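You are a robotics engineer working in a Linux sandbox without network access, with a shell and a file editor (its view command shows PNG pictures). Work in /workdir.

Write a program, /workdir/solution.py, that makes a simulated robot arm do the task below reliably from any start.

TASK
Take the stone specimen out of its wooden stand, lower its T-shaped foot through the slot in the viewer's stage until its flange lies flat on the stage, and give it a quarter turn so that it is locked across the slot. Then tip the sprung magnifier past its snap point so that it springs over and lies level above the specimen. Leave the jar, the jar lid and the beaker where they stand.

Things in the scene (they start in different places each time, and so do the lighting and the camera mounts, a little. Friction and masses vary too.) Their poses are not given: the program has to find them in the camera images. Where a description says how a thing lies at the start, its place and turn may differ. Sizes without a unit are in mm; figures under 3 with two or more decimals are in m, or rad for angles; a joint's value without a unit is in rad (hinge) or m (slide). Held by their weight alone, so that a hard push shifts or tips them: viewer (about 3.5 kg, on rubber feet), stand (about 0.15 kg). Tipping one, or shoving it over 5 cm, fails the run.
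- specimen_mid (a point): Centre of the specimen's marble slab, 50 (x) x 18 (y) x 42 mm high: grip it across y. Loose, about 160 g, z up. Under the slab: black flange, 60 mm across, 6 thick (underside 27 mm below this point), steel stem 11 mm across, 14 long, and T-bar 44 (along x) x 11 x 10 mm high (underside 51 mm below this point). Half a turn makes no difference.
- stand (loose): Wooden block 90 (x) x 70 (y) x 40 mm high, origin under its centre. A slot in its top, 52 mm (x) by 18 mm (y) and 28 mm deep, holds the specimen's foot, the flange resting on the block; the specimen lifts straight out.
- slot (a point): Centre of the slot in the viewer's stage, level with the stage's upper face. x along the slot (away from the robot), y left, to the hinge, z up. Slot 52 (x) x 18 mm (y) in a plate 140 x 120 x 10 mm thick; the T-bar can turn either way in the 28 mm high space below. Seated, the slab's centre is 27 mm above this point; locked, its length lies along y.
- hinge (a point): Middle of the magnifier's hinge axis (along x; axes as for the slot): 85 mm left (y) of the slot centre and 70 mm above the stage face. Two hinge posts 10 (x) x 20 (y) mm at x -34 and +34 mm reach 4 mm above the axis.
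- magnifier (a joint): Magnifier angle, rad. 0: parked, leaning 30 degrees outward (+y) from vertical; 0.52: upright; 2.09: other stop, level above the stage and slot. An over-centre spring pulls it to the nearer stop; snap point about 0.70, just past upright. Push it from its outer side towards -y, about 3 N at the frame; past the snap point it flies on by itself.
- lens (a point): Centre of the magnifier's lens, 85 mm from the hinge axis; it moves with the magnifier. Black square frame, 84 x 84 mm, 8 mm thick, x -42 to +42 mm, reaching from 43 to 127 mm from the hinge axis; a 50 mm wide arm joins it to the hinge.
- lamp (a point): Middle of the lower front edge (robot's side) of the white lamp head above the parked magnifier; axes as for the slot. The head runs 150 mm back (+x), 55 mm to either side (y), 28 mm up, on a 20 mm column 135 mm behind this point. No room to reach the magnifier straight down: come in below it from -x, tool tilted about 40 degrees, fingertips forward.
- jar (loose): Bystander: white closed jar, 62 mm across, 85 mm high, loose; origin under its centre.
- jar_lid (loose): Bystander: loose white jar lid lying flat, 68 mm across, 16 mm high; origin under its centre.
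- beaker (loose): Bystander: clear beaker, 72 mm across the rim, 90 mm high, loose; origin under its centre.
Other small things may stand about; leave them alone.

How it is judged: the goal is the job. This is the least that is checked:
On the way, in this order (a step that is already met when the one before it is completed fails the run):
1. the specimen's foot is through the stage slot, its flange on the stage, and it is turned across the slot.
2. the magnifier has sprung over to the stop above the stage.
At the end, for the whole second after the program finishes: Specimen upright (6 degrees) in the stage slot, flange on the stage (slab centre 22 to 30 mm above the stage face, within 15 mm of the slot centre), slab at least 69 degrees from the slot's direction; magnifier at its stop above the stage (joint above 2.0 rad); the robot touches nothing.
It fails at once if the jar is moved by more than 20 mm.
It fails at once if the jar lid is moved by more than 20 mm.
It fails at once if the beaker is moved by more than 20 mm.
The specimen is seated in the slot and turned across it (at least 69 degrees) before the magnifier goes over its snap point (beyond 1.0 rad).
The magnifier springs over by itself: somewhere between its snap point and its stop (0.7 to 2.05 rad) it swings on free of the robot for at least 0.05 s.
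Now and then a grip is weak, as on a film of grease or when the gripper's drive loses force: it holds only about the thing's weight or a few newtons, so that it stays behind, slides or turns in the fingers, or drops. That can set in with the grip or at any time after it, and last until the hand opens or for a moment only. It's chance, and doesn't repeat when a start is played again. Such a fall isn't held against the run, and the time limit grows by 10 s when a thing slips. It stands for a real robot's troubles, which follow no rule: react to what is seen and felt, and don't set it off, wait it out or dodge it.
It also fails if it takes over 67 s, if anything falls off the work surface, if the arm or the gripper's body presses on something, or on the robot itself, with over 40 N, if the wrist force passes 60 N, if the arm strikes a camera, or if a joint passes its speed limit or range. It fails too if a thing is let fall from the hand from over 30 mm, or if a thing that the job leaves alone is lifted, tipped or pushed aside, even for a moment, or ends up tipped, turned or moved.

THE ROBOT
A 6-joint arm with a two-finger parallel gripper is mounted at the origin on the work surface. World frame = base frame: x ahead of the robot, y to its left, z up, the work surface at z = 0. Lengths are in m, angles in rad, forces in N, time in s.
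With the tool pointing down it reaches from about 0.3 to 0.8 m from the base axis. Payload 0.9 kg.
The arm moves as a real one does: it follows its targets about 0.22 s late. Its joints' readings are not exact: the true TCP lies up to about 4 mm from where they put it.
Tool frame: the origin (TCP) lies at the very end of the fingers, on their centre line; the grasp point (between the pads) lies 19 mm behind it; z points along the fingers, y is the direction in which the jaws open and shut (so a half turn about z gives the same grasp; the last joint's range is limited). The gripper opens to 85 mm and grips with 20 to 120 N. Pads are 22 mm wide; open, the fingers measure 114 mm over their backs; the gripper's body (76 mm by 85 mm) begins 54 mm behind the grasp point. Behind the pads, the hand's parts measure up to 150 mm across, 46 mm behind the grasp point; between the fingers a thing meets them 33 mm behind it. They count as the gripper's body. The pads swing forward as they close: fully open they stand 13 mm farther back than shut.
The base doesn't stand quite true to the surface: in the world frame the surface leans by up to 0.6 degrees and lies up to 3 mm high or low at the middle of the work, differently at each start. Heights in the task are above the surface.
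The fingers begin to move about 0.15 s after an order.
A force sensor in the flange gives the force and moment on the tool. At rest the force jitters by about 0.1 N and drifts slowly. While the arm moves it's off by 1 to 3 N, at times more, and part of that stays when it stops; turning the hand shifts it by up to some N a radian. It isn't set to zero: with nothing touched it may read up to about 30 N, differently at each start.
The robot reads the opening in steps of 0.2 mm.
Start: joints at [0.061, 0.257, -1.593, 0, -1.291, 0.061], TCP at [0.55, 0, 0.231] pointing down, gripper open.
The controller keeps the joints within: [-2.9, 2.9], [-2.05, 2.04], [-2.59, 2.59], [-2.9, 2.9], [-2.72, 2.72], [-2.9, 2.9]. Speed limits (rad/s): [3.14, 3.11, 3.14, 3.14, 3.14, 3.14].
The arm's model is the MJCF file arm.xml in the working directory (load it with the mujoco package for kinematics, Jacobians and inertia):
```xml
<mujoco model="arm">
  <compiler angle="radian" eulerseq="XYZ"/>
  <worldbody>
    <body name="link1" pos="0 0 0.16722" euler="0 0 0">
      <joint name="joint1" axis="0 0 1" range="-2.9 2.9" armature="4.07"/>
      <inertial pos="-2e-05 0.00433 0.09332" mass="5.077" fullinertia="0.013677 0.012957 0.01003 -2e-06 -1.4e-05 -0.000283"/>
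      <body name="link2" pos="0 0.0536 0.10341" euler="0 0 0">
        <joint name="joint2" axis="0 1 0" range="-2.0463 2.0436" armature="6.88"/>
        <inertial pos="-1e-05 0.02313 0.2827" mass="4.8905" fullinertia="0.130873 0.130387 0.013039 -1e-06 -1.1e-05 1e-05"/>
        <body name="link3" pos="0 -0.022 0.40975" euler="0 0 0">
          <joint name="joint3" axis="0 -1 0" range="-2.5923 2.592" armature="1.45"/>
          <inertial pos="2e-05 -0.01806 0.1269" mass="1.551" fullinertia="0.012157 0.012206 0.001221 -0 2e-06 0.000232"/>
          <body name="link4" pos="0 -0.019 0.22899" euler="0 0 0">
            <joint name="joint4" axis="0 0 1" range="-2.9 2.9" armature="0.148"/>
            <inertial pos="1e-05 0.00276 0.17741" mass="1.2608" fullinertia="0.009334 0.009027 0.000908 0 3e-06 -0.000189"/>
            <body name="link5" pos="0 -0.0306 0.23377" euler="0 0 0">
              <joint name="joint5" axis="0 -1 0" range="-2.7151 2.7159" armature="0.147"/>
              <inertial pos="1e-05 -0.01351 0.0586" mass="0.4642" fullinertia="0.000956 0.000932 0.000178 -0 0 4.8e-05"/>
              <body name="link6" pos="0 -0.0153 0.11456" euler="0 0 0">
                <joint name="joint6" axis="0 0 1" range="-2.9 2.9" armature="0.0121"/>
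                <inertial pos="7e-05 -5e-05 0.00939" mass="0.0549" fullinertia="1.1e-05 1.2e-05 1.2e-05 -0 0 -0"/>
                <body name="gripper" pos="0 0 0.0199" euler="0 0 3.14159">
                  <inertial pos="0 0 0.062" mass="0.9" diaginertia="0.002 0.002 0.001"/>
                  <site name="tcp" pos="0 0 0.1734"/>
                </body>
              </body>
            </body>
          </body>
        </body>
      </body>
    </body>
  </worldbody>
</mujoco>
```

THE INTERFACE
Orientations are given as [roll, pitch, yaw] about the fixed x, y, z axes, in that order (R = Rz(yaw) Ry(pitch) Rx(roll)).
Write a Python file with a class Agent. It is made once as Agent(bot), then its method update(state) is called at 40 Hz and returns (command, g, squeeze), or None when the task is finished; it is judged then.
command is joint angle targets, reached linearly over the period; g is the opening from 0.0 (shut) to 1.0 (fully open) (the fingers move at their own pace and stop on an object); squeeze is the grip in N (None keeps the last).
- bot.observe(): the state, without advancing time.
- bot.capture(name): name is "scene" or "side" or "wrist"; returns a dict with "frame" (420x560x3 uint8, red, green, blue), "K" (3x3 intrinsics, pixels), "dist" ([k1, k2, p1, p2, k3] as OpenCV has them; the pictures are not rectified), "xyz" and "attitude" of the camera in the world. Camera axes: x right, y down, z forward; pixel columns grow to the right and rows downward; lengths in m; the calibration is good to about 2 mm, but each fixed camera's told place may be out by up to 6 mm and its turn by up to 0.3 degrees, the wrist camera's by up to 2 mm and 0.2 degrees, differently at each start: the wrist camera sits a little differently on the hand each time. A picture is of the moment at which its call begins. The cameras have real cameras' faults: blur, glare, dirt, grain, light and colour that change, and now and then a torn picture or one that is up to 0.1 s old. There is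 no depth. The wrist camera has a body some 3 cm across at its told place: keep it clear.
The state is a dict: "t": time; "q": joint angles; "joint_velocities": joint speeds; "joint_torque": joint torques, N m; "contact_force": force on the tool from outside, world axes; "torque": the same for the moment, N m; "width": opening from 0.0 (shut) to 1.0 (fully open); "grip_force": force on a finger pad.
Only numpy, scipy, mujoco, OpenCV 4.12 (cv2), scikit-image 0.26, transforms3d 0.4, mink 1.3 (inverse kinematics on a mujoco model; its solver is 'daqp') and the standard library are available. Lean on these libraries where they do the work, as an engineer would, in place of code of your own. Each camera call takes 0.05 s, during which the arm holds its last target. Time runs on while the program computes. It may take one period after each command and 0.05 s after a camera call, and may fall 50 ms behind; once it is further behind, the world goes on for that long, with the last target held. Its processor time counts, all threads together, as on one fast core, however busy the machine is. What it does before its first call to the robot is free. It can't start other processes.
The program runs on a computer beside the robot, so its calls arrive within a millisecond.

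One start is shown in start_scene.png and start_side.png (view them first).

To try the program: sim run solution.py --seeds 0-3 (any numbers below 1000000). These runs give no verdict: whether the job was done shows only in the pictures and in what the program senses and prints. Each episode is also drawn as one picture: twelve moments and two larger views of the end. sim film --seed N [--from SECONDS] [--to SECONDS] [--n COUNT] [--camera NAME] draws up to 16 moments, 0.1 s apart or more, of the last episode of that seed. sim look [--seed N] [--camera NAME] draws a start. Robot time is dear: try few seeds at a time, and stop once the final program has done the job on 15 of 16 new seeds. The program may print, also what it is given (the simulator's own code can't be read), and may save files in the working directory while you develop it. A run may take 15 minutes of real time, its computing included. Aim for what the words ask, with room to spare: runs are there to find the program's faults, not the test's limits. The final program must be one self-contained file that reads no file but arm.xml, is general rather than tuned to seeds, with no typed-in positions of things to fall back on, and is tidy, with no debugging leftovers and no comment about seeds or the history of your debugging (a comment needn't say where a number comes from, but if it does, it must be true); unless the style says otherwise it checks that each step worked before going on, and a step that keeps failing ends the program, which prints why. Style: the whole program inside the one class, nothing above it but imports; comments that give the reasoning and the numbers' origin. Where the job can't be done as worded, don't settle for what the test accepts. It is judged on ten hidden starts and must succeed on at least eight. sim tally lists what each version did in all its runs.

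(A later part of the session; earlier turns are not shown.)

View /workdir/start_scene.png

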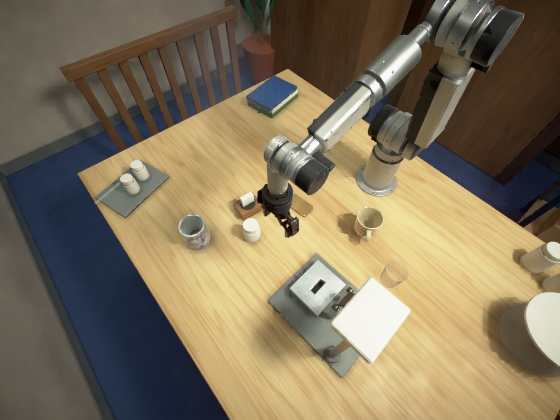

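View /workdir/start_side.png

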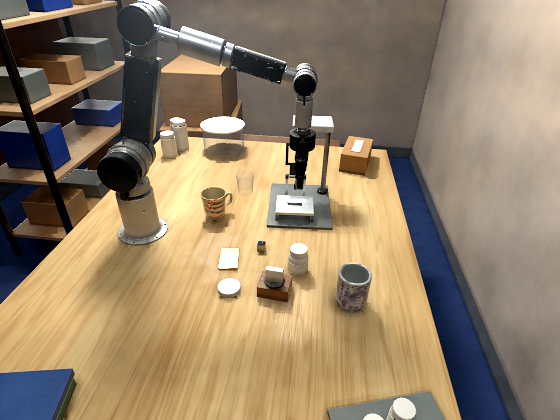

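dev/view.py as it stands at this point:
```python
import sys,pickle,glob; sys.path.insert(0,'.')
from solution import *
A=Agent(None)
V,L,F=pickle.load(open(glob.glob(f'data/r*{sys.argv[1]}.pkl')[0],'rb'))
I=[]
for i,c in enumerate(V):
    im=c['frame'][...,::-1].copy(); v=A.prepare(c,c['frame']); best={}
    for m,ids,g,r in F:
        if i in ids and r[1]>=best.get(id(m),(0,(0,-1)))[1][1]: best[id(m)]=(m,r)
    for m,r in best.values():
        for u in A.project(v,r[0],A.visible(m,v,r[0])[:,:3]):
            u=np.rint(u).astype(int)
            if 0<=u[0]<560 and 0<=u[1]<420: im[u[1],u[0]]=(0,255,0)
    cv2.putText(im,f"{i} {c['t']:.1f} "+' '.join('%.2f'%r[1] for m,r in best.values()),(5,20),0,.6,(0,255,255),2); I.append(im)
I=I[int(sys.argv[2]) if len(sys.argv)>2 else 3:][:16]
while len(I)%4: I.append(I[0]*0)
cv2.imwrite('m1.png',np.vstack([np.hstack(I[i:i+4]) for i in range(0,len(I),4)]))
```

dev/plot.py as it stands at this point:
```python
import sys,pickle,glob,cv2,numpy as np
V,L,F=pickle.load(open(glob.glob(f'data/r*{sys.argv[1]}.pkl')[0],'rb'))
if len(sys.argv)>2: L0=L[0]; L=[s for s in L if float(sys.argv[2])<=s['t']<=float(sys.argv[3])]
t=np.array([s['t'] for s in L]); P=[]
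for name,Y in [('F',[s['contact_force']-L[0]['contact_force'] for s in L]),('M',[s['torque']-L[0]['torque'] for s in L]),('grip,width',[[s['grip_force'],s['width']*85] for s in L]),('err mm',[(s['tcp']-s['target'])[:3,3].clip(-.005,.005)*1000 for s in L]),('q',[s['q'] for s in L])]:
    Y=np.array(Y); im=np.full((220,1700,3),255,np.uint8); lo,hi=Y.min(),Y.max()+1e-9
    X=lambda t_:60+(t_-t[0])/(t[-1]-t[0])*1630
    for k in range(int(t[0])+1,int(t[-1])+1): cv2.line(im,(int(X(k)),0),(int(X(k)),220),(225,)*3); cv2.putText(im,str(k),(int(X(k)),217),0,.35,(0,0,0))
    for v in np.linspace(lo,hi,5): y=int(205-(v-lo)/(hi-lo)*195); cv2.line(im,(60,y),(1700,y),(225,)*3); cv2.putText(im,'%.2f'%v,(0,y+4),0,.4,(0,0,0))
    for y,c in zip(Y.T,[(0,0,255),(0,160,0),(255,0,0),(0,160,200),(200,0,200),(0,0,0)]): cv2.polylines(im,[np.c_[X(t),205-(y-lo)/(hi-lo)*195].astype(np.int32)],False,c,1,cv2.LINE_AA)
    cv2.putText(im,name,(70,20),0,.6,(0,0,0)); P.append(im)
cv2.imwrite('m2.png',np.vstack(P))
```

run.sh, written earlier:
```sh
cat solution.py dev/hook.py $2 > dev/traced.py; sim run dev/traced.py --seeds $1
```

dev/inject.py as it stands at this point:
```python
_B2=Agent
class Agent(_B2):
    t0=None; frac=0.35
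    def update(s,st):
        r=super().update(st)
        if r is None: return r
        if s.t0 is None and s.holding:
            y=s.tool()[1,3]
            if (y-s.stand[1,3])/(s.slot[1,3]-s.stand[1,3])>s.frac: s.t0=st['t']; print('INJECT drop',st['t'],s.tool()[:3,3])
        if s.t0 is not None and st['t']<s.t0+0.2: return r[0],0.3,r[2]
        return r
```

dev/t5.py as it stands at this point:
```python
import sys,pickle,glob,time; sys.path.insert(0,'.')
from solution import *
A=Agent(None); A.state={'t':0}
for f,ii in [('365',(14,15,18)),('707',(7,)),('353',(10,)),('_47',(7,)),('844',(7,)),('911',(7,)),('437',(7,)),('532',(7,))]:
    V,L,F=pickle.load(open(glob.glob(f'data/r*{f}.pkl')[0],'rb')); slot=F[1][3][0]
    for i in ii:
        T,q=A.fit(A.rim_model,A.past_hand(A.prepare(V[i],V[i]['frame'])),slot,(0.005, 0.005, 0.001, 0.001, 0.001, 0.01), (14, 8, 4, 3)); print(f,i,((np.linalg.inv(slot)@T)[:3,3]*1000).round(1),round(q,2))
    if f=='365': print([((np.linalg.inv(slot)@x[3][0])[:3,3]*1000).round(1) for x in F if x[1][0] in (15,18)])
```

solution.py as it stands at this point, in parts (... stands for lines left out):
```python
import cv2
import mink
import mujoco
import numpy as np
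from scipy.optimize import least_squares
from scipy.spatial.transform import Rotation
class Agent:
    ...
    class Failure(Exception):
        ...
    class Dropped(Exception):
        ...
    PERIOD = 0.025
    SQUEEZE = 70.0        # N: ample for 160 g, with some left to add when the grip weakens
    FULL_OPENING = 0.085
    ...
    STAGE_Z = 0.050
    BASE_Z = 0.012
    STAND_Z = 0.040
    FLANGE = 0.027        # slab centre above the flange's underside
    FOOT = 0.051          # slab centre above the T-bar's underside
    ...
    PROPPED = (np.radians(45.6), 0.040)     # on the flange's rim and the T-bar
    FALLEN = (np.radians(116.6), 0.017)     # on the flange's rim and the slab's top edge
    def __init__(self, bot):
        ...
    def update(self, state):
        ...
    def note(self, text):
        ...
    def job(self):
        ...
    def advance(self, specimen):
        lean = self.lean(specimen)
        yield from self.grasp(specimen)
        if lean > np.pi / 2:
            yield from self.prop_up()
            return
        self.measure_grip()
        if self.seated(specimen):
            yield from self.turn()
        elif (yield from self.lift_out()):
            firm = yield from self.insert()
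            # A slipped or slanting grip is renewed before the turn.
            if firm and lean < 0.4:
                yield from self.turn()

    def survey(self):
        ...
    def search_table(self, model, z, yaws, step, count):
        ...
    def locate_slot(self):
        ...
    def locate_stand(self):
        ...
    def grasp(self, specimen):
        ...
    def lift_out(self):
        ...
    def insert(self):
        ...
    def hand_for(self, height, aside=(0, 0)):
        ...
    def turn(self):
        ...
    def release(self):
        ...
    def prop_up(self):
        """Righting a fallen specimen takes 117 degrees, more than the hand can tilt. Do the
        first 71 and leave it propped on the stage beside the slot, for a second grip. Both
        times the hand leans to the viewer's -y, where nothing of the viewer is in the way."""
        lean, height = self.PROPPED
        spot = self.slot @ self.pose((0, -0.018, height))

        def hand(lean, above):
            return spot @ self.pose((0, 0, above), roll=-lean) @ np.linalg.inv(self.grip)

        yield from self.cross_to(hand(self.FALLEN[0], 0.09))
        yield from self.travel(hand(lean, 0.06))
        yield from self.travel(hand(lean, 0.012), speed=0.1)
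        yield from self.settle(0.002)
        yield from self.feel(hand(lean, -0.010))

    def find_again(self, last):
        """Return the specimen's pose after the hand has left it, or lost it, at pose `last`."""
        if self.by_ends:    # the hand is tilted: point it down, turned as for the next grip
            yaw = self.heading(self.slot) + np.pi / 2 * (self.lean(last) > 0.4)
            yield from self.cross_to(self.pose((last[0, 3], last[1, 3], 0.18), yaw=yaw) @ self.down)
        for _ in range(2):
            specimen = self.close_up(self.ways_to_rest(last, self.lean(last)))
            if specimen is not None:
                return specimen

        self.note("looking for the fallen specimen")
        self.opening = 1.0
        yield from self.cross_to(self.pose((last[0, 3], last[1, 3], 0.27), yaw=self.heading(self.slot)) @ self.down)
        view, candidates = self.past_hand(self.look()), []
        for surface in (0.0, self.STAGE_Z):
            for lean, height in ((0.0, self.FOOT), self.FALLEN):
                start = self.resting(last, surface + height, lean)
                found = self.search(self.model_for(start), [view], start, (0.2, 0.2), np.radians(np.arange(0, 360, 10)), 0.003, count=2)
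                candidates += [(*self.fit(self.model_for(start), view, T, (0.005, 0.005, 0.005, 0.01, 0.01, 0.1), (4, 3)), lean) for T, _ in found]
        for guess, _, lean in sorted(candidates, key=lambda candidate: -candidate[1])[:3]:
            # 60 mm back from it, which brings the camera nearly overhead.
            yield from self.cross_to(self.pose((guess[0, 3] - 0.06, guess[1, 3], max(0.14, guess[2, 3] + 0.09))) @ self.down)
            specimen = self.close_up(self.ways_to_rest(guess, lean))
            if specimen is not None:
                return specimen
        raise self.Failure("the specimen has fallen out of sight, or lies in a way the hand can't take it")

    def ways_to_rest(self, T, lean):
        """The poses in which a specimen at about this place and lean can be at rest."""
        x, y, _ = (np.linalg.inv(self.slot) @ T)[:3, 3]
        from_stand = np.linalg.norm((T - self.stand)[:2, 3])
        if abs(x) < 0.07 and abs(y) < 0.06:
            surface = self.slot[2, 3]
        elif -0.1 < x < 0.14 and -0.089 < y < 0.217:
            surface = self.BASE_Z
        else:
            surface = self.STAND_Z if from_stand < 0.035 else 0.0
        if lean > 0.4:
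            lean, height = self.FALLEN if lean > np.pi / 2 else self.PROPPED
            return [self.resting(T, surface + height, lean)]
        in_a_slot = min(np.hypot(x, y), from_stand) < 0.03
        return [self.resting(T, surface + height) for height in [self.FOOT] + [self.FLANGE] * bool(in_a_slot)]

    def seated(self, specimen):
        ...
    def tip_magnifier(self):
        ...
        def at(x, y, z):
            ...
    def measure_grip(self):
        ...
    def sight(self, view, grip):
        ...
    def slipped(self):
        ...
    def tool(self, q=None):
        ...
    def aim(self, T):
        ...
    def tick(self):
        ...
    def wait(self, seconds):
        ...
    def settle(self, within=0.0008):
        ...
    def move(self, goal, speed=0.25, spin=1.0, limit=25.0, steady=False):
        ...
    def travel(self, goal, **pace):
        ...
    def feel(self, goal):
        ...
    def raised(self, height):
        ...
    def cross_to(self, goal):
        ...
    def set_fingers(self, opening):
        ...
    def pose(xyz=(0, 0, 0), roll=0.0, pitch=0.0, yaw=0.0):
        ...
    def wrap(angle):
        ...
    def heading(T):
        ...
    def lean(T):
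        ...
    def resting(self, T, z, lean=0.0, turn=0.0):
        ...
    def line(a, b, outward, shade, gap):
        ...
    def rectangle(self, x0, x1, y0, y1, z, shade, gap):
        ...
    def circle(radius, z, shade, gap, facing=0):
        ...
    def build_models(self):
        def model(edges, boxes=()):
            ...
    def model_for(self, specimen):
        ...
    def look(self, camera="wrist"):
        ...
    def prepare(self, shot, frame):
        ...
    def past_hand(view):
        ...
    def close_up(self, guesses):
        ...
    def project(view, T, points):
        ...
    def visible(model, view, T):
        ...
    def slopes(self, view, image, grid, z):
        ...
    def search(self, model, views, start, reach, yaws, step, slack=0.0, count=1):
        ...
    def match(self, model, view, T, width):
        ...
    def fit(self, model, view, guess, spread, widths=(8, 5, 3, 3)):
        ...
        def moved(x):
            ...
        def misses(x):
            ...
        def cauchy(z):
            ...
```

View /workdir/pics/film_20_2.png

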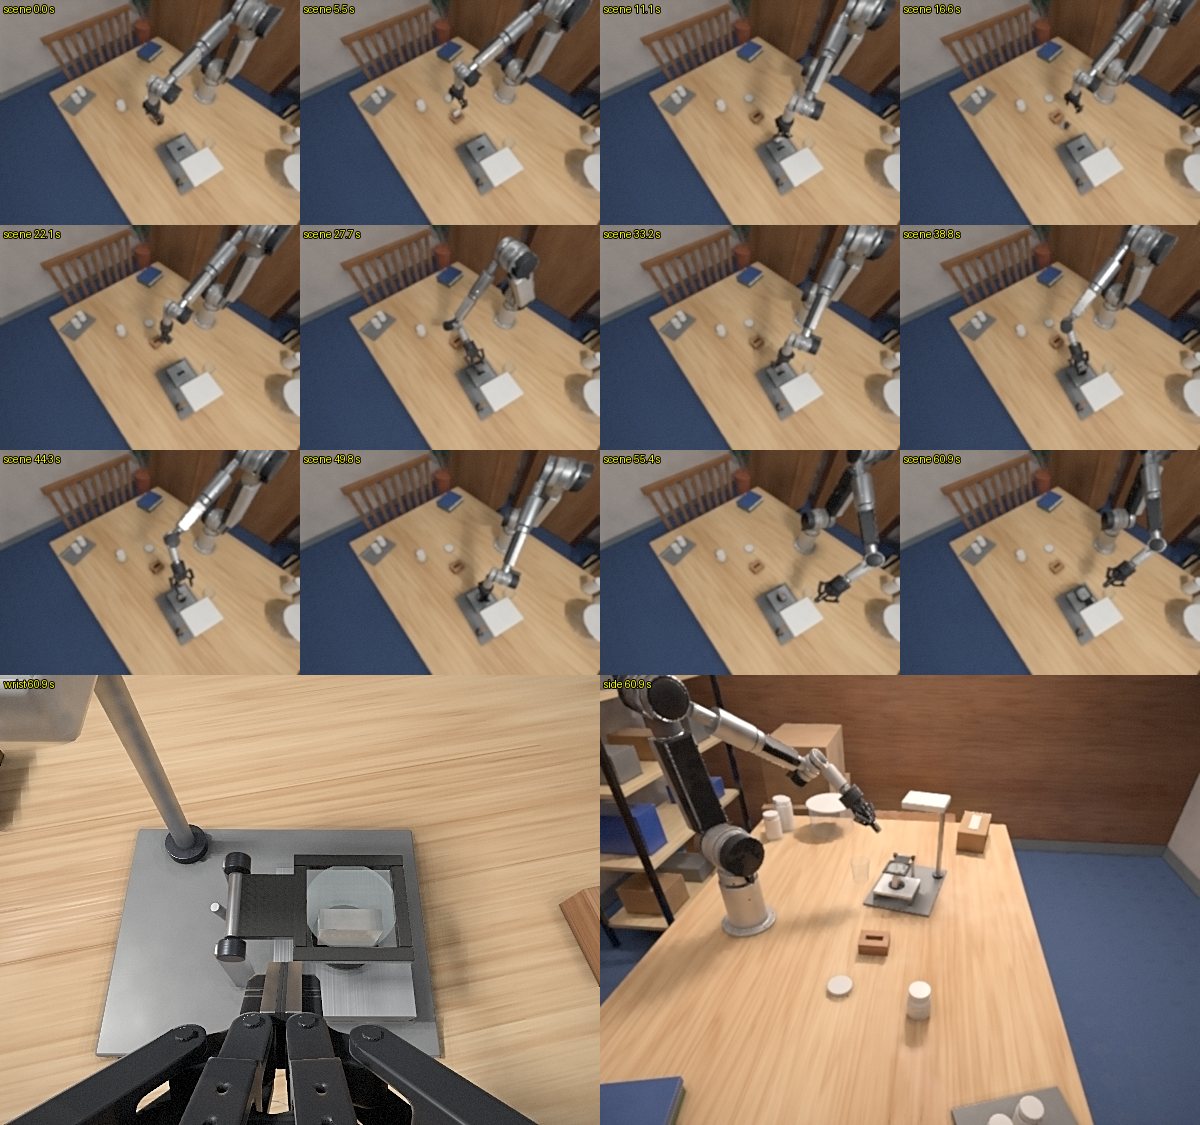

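```bash
cd /workdir; sed -i 's/spot = self.slot @ self.pose((0, -0.018, height))/spot = self.slot @ self.pose((-0.036, -0.014, height))/' solution.py
sed 's/frac=0.35/frac=0.08/' dev/inject.py > dev/i1.py; sed 's/frac=0.35/frac=0.93/' dev/inject.py > dev/i2.py
cat > dev/i3.py <<'E'
_B2=Agent
class Agent(_B2):
    t0=None; missed=False
    def move(s,goal,**k):
        if k.get('limit')==15 and not s.missed:
            s.missed=True; print('INJECT missed push'); yield from super().move(s.slot@s.pose((-.06,0,.05))@np.linalg.inv(s.slot)@s.target); return True
        return (yield from super().move(goal,**k))
    def update(s,st):
        r=super().update(st)
        if r is None: return r
        if s.t0 is None and s.holding:
            p=(np.linalg.inv(s.slot)@s.tool())[:3,3]
            if np.hypot(*p[:2])<.01 and p[2]<.045: s.t0=st['t']; print('INJECT drop',st['t'],p)
        if s.t0 is not None and st['t']<s.t0+0.2: return r[0],0.3,r[2]
        return r
E
sh dev/run.sh 20 dev/i1.py; sh dev/run.sh 21 dev/i2.py; sh dev/run.sh 22 dev/i3.py
```

```text
seed 20: ran (20.89 s, 0.62 s of it while the program computed)
  peaks (forces smoothed over 0.04 s; joint_speed as a share of its limit): {'wrist_N': 7.82, 'joint_speed': 0.42}
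  printed:
      4.0 s  slot at [ 0.692 -0.042  0.052], 84% of its edges seen
      6.3 s  specimen at [ 0.611 -0.311  0.068], leaning 0 degrees, 88% of its edges seen
    INJECT drop 10.5667 [ 0.61993367 -0.28706216  0.18113818]
     10.7 s  the grip has weakened; squeezing harder
     11.0 s  the specimen is not in the fingers
     12.6 s  looking for the fallen specimen
     19.4 s  giving up: the specimen has fallen out of sight, or lies in a way the hand can't take it
    log 18449_526
seed 20 drawn, picture: /workdir/pics/film_21_20.png
1 run
seed 21: ran (21.43 s, 0.63 s of it while the program computed)
  peaks (forces smoothed over 0.04 s; joint_speed as a share of its limit): {'wrist_N': 19.14, 'joint_speed': 0.31}
  printed:
      3.8 s  slot at [ 0.616 -0.005  0.051], 79% of its edges seen
      6.1 s  specimen at [ 0.509 -0.246  0.067], leaning 0 degrees, 95% of its edges seen
    INJECT drop 10.975 [ 0.61036665 -0.01996104  0.18280188]
     11.2 s  the grip has weakened; squeezing harder
     11.4 s  the specimen is not in the fingers
     13.1 s  looking for the fallen specimen
     20.0 s  giving up: the specimen has fallen out of sight, or lies in a way the hand can't take it
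    log 18471_544
seed 21 drawn, picture: /workdir/pics/film_22_21.png
1 run
seed 22: ran (33.74 s, 0.49 s of it while the program computed)
  peaks (forces smoothed over 0.04 s; joint_speed as a share of its limit): {'wrist_N': 27.43, 'joint_speed': 0.43}
  printed:
      3.9 s  slot at [0.671 0.049 0.049], 91% of its edges seen
      6.1 s  specimen at [ 0.587 -0.159  0.065], leaning 0 degrees, 90% of its edges seen
    INJECT drop 13.2917 [0.00088029 0.000528   0.04474167]
     13.5 s  the grip has weakened; squeezing harder
     13.9 s  the specimen has moved 32 mm and 12 degrees in the fingers
     13.9 s  flange on the stage, -10.5 mm from the expected height
     15.8 s  specimen at [0.671 0.048 0.074], leaning 0 degrees, 89% of its edges seen
     22.3 s  specimen at [0.672 0.046 0.075], leaning 0 degrees, 72% of its edges seen
     22.3 s  the specimen is locked across the slot
    INJECT missed push
     32.3 s  the magnifier lies level above the specimen (score 1.06)
    log 18494_953
seed 22 drawn, picture: /workdir/pics/film_23_22.png
1 run
```

```bash
cd /workdir; python dev/view.py 526 8; cp m1.png a.png; python dev/view.py 544 8; cp m1.png b.png; python dev/view.py 953 7; python -c "
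import cv2,numpy as np
cv2.imwrite('m1.png',np.vstack([cv2.imread('a.png')[:420],cv2.imread('b.png')[:420],cv2.imread('m1.png')[:840]]))"; python dev/plot.py 953 11 33
```

View /workdir/m1.png

View /workdir/m2.png

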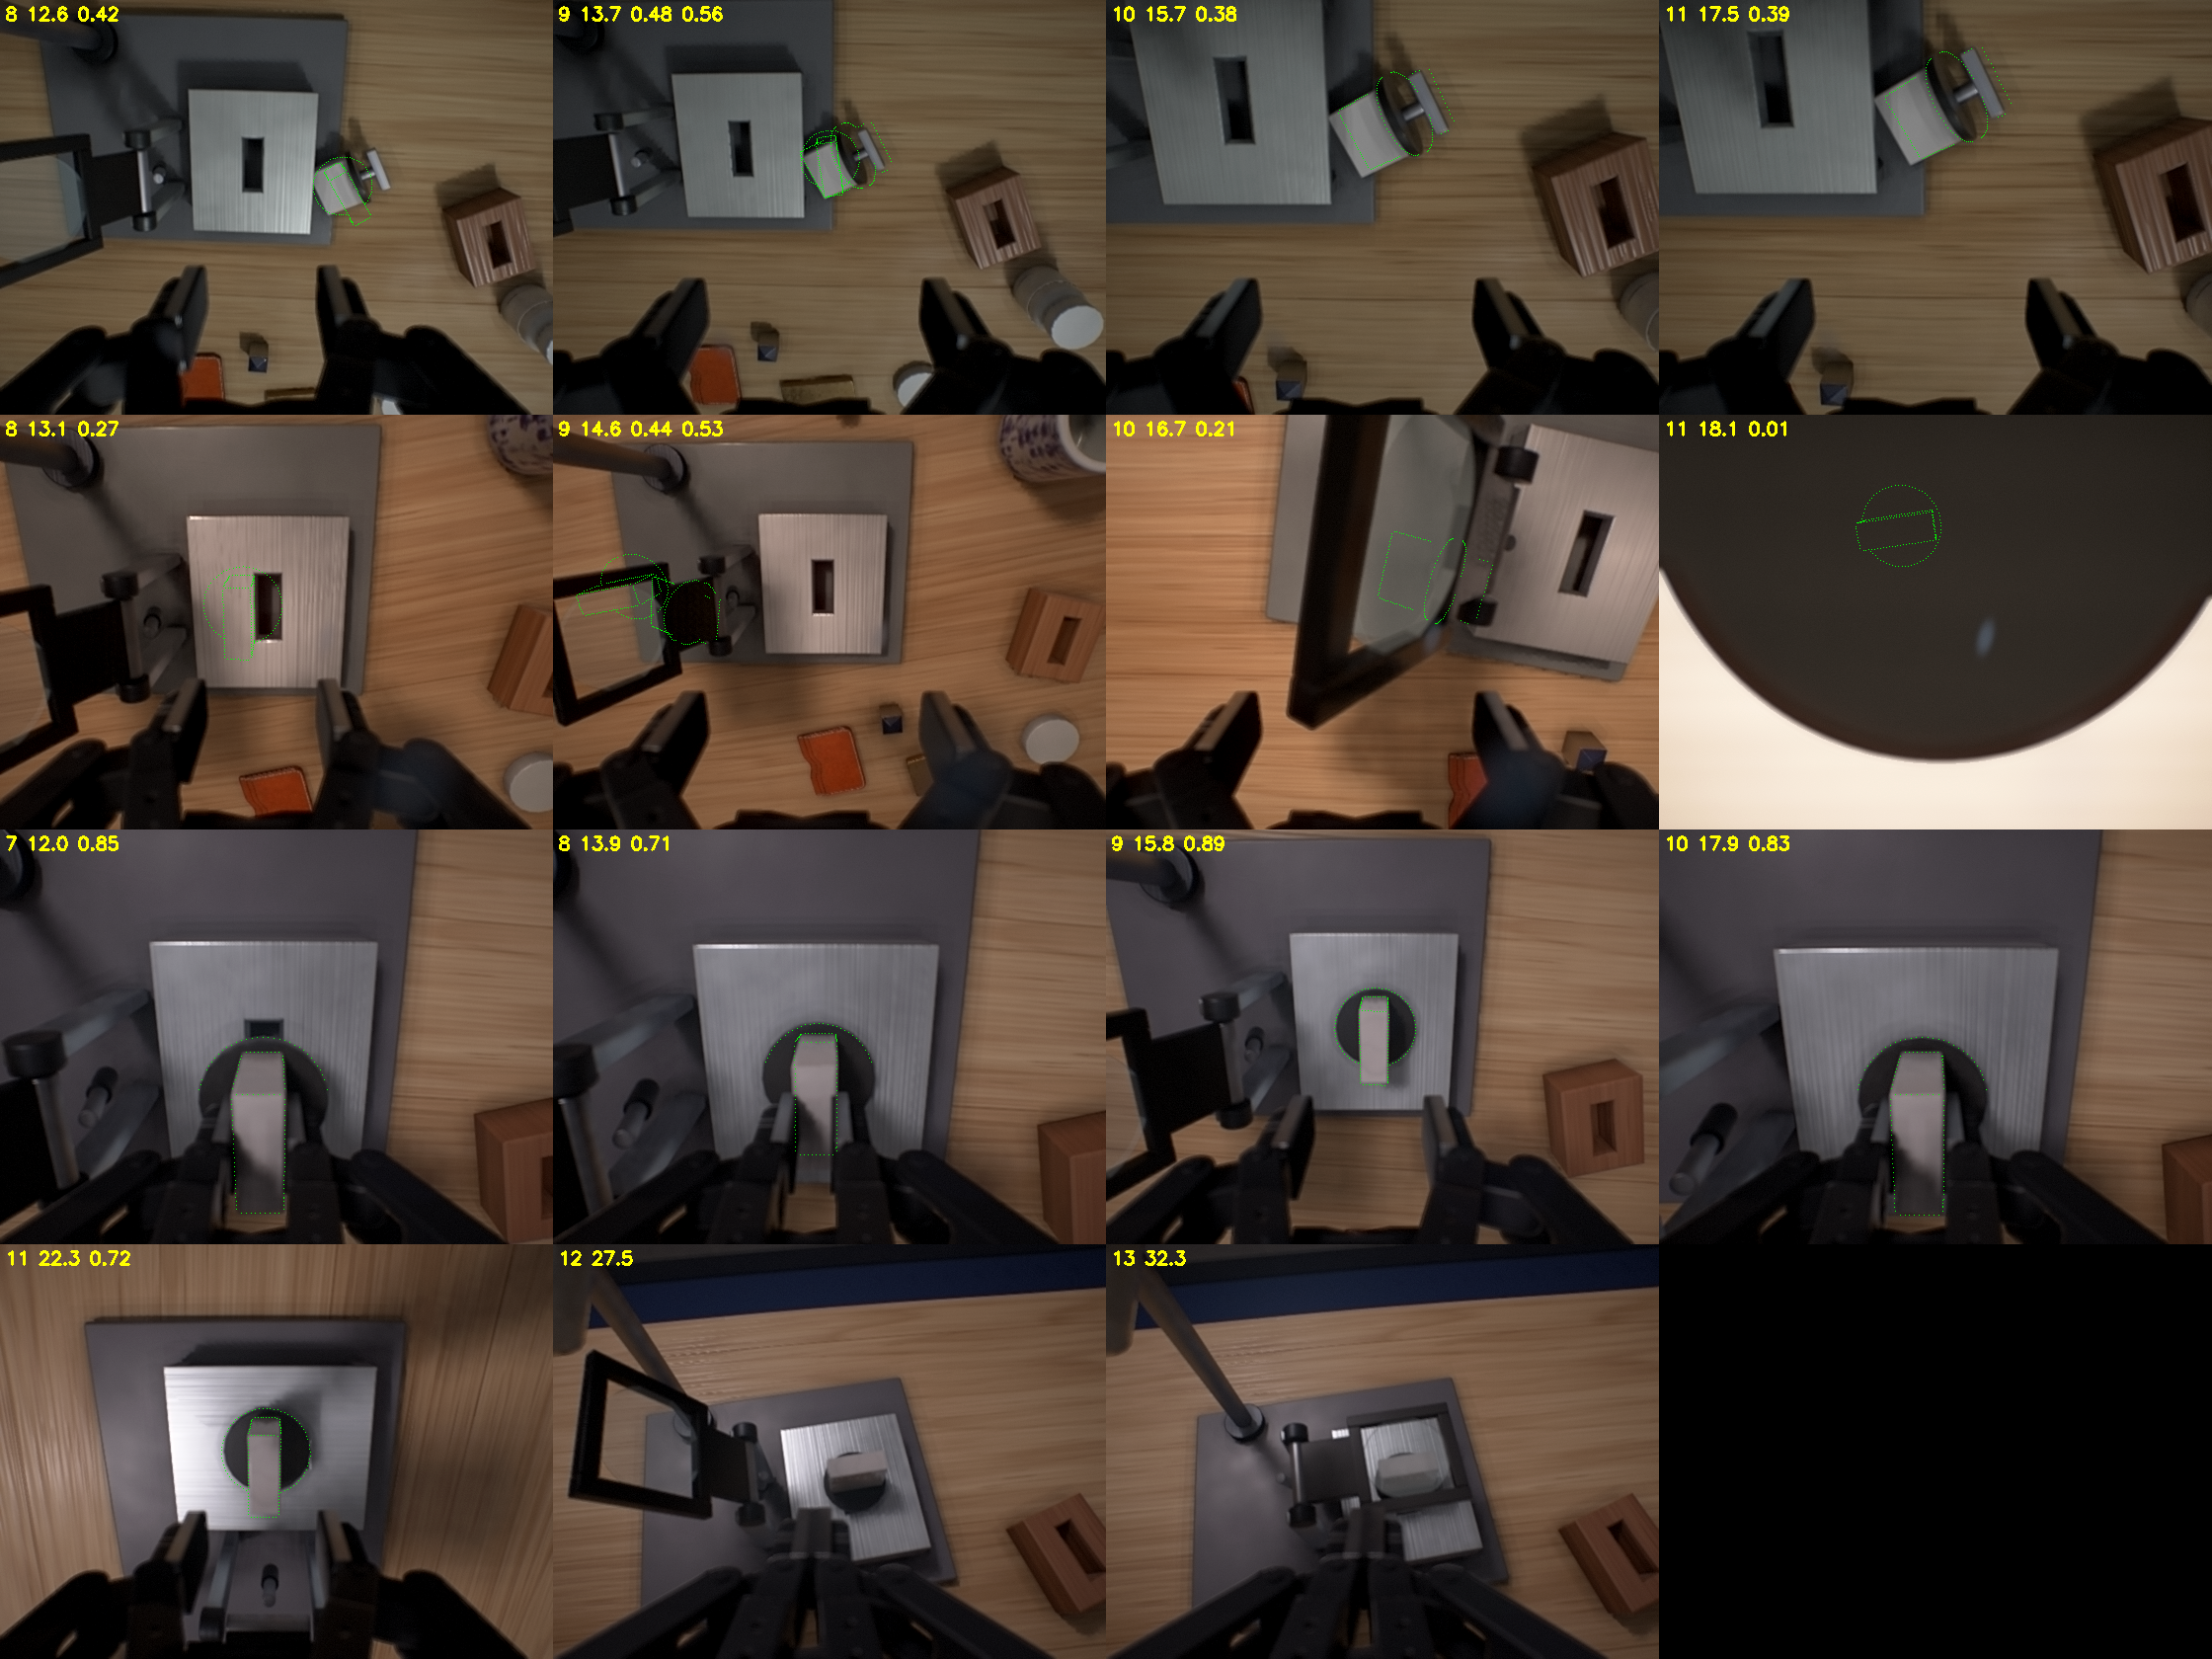

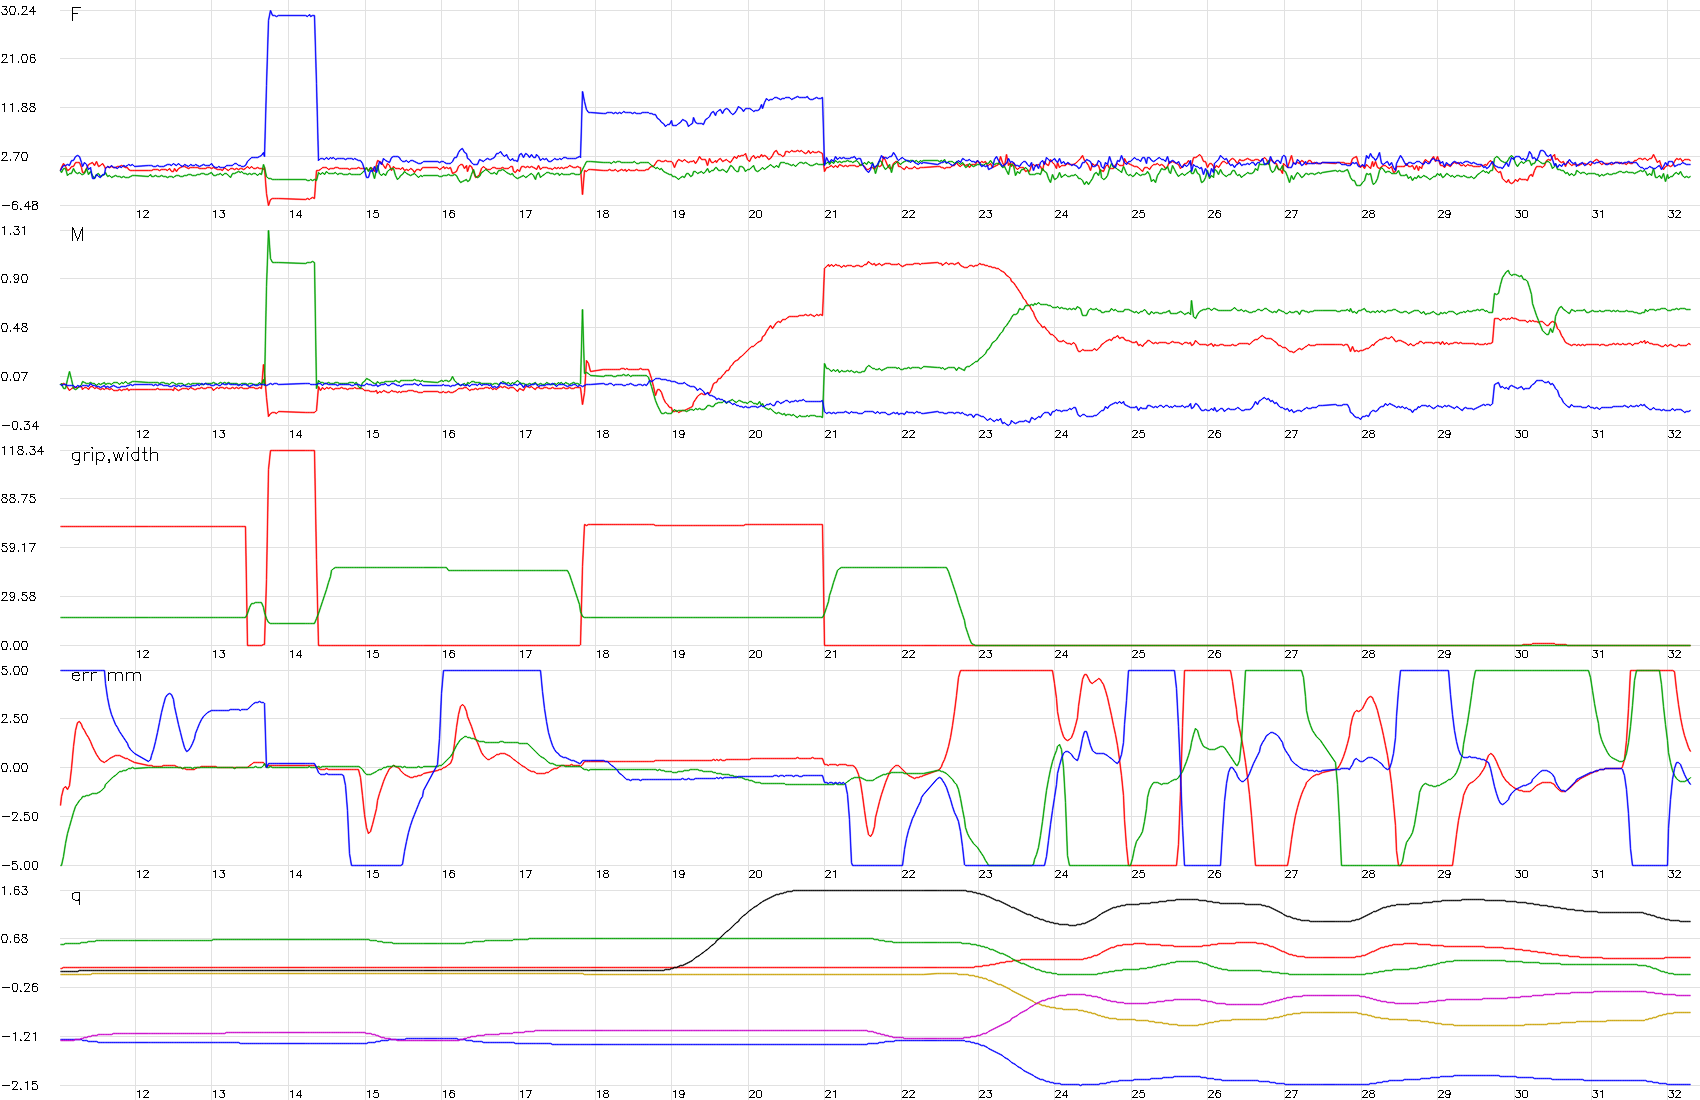

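```bash
cd /workdir; python - <<'E'
s=open('solution.py').read()
def rep(a,b):
    global s
    assert s.count(a)==1,a
    s=s.replace(a,b)
rep('''                found = self.search(self.model_for(start), [view], start, (0.2, 0.2), np.radians(np.arange(0, 360, 10)), 0.003, count=2)
                candidates += [(*self.fit(self.model_for(start), view, T, (0.005, 0.005, 0.005, 0.01, 0.01, 0.1), (4, 3)), lean) for T, _ in found]
''','''                model = self.model_for(start)
                for T, _ in self.search(model, [view], start, (0.2, 0.2), np.radians(np.arange(0, 360, 10)), 0.003, count=3):
                    # Past the slot the hinge and the lamp leave no room for the hand or, with
                    # the hand turned for a fallen specimen, for its camera.
                    if (np.linalg.inv(self.slot) @ T)[1, 3] < (-0.008 if lean else 0.03):
                        candidates.append((*self.fit(model, view, T, (0.005, 0.005, 0.005, 0.01, 0.01, 0.1), (4, 3)), lean))
''')
rep('''        if lean > 0.4:
            lean, height = self.FALLEN if lean > np.pi / 2 else self.PROPPED
            return [self.resting(T, surface + height, lean)]
''','''        if lean > np.pi / 2:
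            lean, height = self.FALLEN
            # With its slab on the 12 mm base plate and its rim beside it, it leans 15 degrees less.
            return [self.resting(T, surface + height, lean), self.resting(T, height + self.BASE_Z / 2, lean - 0.26)]
        if lean > 0.4:
            lean, height = self.PROPPED
            return [self.resting(T, surface + height, lean)]
''')
rep("yield from self.cross_to(hand(self.FALLEN[0], 0.09))","yield from self.cross_to(hand(self.lean(self.target @ self.grip), 0.09))")
rep('''lies in a way the hand can't take it''','''lies where or how the hand can't take it''')
open('solution.py','w').write(s)
E
cat > dev/t6.py <<'E'
import sys,pickle,glob,time; sys.path.insert(0,'.')
from solution import *
A=Agent(None); A.state={'t':0}
for f in ('526','679','311'):
    V,L,F=pickle.load(open(glob.glob(f'data/r*{f}.pkl')[0],'rb')); A.slot=F[1][3][0]; A.stand=F[2][3][0]
    g=[x for x in F if x[1][0]==10][0][2]; A.look=lambda:A.prepare(V[10],V[10]['frame']); print(f); A.close_up(A.ways_to_rest(g,2.0))
E
python dev/t6.py; sim run solution.py --seeds 100-107 | grep -v drawn
```

```text
526
  0.0 s  specimen at [ 0.668 -0.131  0.023], leaning 102 degrees, 81% of its edges seen
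679
  0.0 s  specimen at [ 0.436 -0.014  0.013], leaning 117 degrees, 98% of its edges seen
311
  0.0 s  specimen at [ 0.63  -0.061  0.014], leaning 117 degrees, 97% of its edges seen
seed 100: ran (28.37 s, 0.3 s of it while the program computed)
  peaks (forces smoothed over 0.04 s; joint_speed as a share of its limit): {'wrist_N': 16.18, 'joint_speed': 0.49}
  printed:
      3.7 s  slot at [ 0.609 -0.019  0.051], 84% of its edges seen
      6.1 s  specimen at [ 0.519 -0.276  0.065], leaning 0 degrees, 94% of its edges seen
     16.0 s  flange on the stage, -4.7 mm from the expected height
     20.4 s  specimen at [ 0.609 -0.019  0.072], leaning 0 degrees, 96% of its edges seen
     20.4 s  the specimen is locked across the slot
     26.9 s  the magnifier lies level above the specimen (score 1.32)
seed 101: ran (29.28 s, 0.33 s of it while the program computed)
  peaks (forces smoothed over 0.04 s; joint_speed as a share of its limit): {'wrist_N': 10.22, 'joint_speed': 0.43}
  printed:
      3.8 s  slot at [0.637 0.053 0.049], 97% of its edges seen
      6.8 s  specimen at [ 0.576 -0.36   0.066], leaning 0 degrees, 96% of its edges seen
     17.0 s  flange on the stage, -2.0 mm from the expected height
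     21.4 s  specimen at [0.636 0.053 0.073], leaning 0 degrees, 96% of its edges seen
     21.4 s  the specimen is locked across the slot
     27.8 s  the magnifier lies level above the specimen (score 1.13)
seed 102: ran (29.02 s, 0.32 s of it while the program computed)
  peaks (forces smoothed over 0.04 s; joint_speed as a share of its limit): {'wrist_N': 12.14, 'joint_speed': 0.43}
  printed:
      3.8 s  slot at [0.589 0.067 0.048], 93% of its edges seen
      6.7 s  specimen at [ 0.595 -0.366  0.065], leaning 0 degrees, 76% of its edges seen
     16.7 s  flange on the stage, +3.2 mm from the expected height
     21.0 s  specimen at [0.589 0.066 0.076], leaning 0 degrees, 78% of its edges seen
     21.0 s  the specimen is locked across the slot
     27.6 s  the magnifier lies level above the specimen (score 0.83)
seed 103: ran (30.26 s, 0.68 s of it while the program computed)
  peaks (forces smoothed over 0.04 s; joint_speed as a share of its limit): {'wrist_N': 10.35, 'joint_speed': 0.43}
  printed:
      3.9 s  slot at [0.66 0.1  0.05], 83% of its edges seen
      6.7 s  specimen at [ 0.615 -0.282  0.066], leaning 0 degrees, 94% of its edges seen
     17.1 s  flange on the stage, -4.0 mm from the expected height
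     22.4 s  specimen at [0.659 0.102 0.072], leaning 0 degrees, 96% of its edges seen
     22.4 s  the specimen is locked across the slot
     28.8 s  the magnifier lies level above the specimen (score 1.43)
seed 104: ran (28.45 s, 0.33 s of it while the program computed)
  peaks (forces smoothed over 0.04 s; joint_speed as a share of its limit): {'wrist_N': 15.93, 'joint_speed': 0.43}
  printed:
      3.8 s  slot at [0.577 0.054 0.051], 86% of its edges seen
      6.2 s  specimen at [ 0.452 -0.208  0.065], leaning 0 degrees, 95% of its edges seen
     16.1 s  flange on the stage, -4.1 mm from the expected height
     20.4 s  specimen at [0.578 0.053 0.073], leaning 0 degrees, 95% of its edges seen
     20.4 s  the specimen is locked across the slot
     27.0 s  the magnifier lies level above the specimen (score 1.25)
seed 105: ran (30.47 s, 0.3 s of it while the program computed)
  peaks (forces smoothed over 0.04 s; joint_speed as a share of its limit): {'wrist_N': 10.23, 'joint_speed': 0.43}
  printed:
      3.8 s  slot at [0.593 0.136 0.052], 74% of its edges seen
      6.9 s  specimen at [ 0.534 -0.333  0.067], leaning 0 degrees, 97% of its edges seen
     17.4 s  flange on the stage, -2.1 mm from the expected height
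     22.5 s  specimen at [0.592 0.139 0.076], leaning 0 degrees, 84% of its edges seen
     22.5 s  the specimen is locked across the slot
     29.0 s  the magnifier lies level above the specimen (score 1.12)
seed 106: ran (27.79 s, 0.32 s of it while the program computed)
  peaks (forces smoothed over 0.04 s; joint_speed as a share of its limit): {'wrist_N': 13.58, 'joint_speed': 0.43}
  printed:
      3.7 s  slot at [ 0.562 -0.007  0.051], 89% of its edges seen
      5.9 s  specimen at [ 0.458 -0.234  0.066], leaning 0 degrees, 96% of its edges seen
     15.6 s  flange on the stage, -2.2 mm from the expected height
     19.9 s  specimen at [ 0.562 -0.006  0.075], leaning 0 degrees, 85% of its edges seen
     19.9 s  the specimen is locked across the slot
     26.3 s  the magnifier lies level above the specimen (score 1.01)
seed 107: ran (29.29 s, 0.29 s of it while the program computed)
  peaks (forces smoothed over 0.04 s; joint_speed as a share of its limit): {'wrist_N': 13.14, 'joint_speed': 0.43}
  printed:
      3.7 s  slot at [0.573 0.077 0.05 ], 86% of its edges seen
      6.6 s  specimen at [ 0.487 -0.328  0.066], leaning 0 degrees, 92% of its edges seen
     17.0 s  flange on the stage, -4.0 mm from the expected height
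     21.4 s  specimen at [0.572 0.078 0.072], leaning 0 degrees, 99% of its edges seen
     21.4 s  the specimen is locked across the slot
     27.8 s  the magnifier lies level above the specimen (score 1.40)
8 run
```

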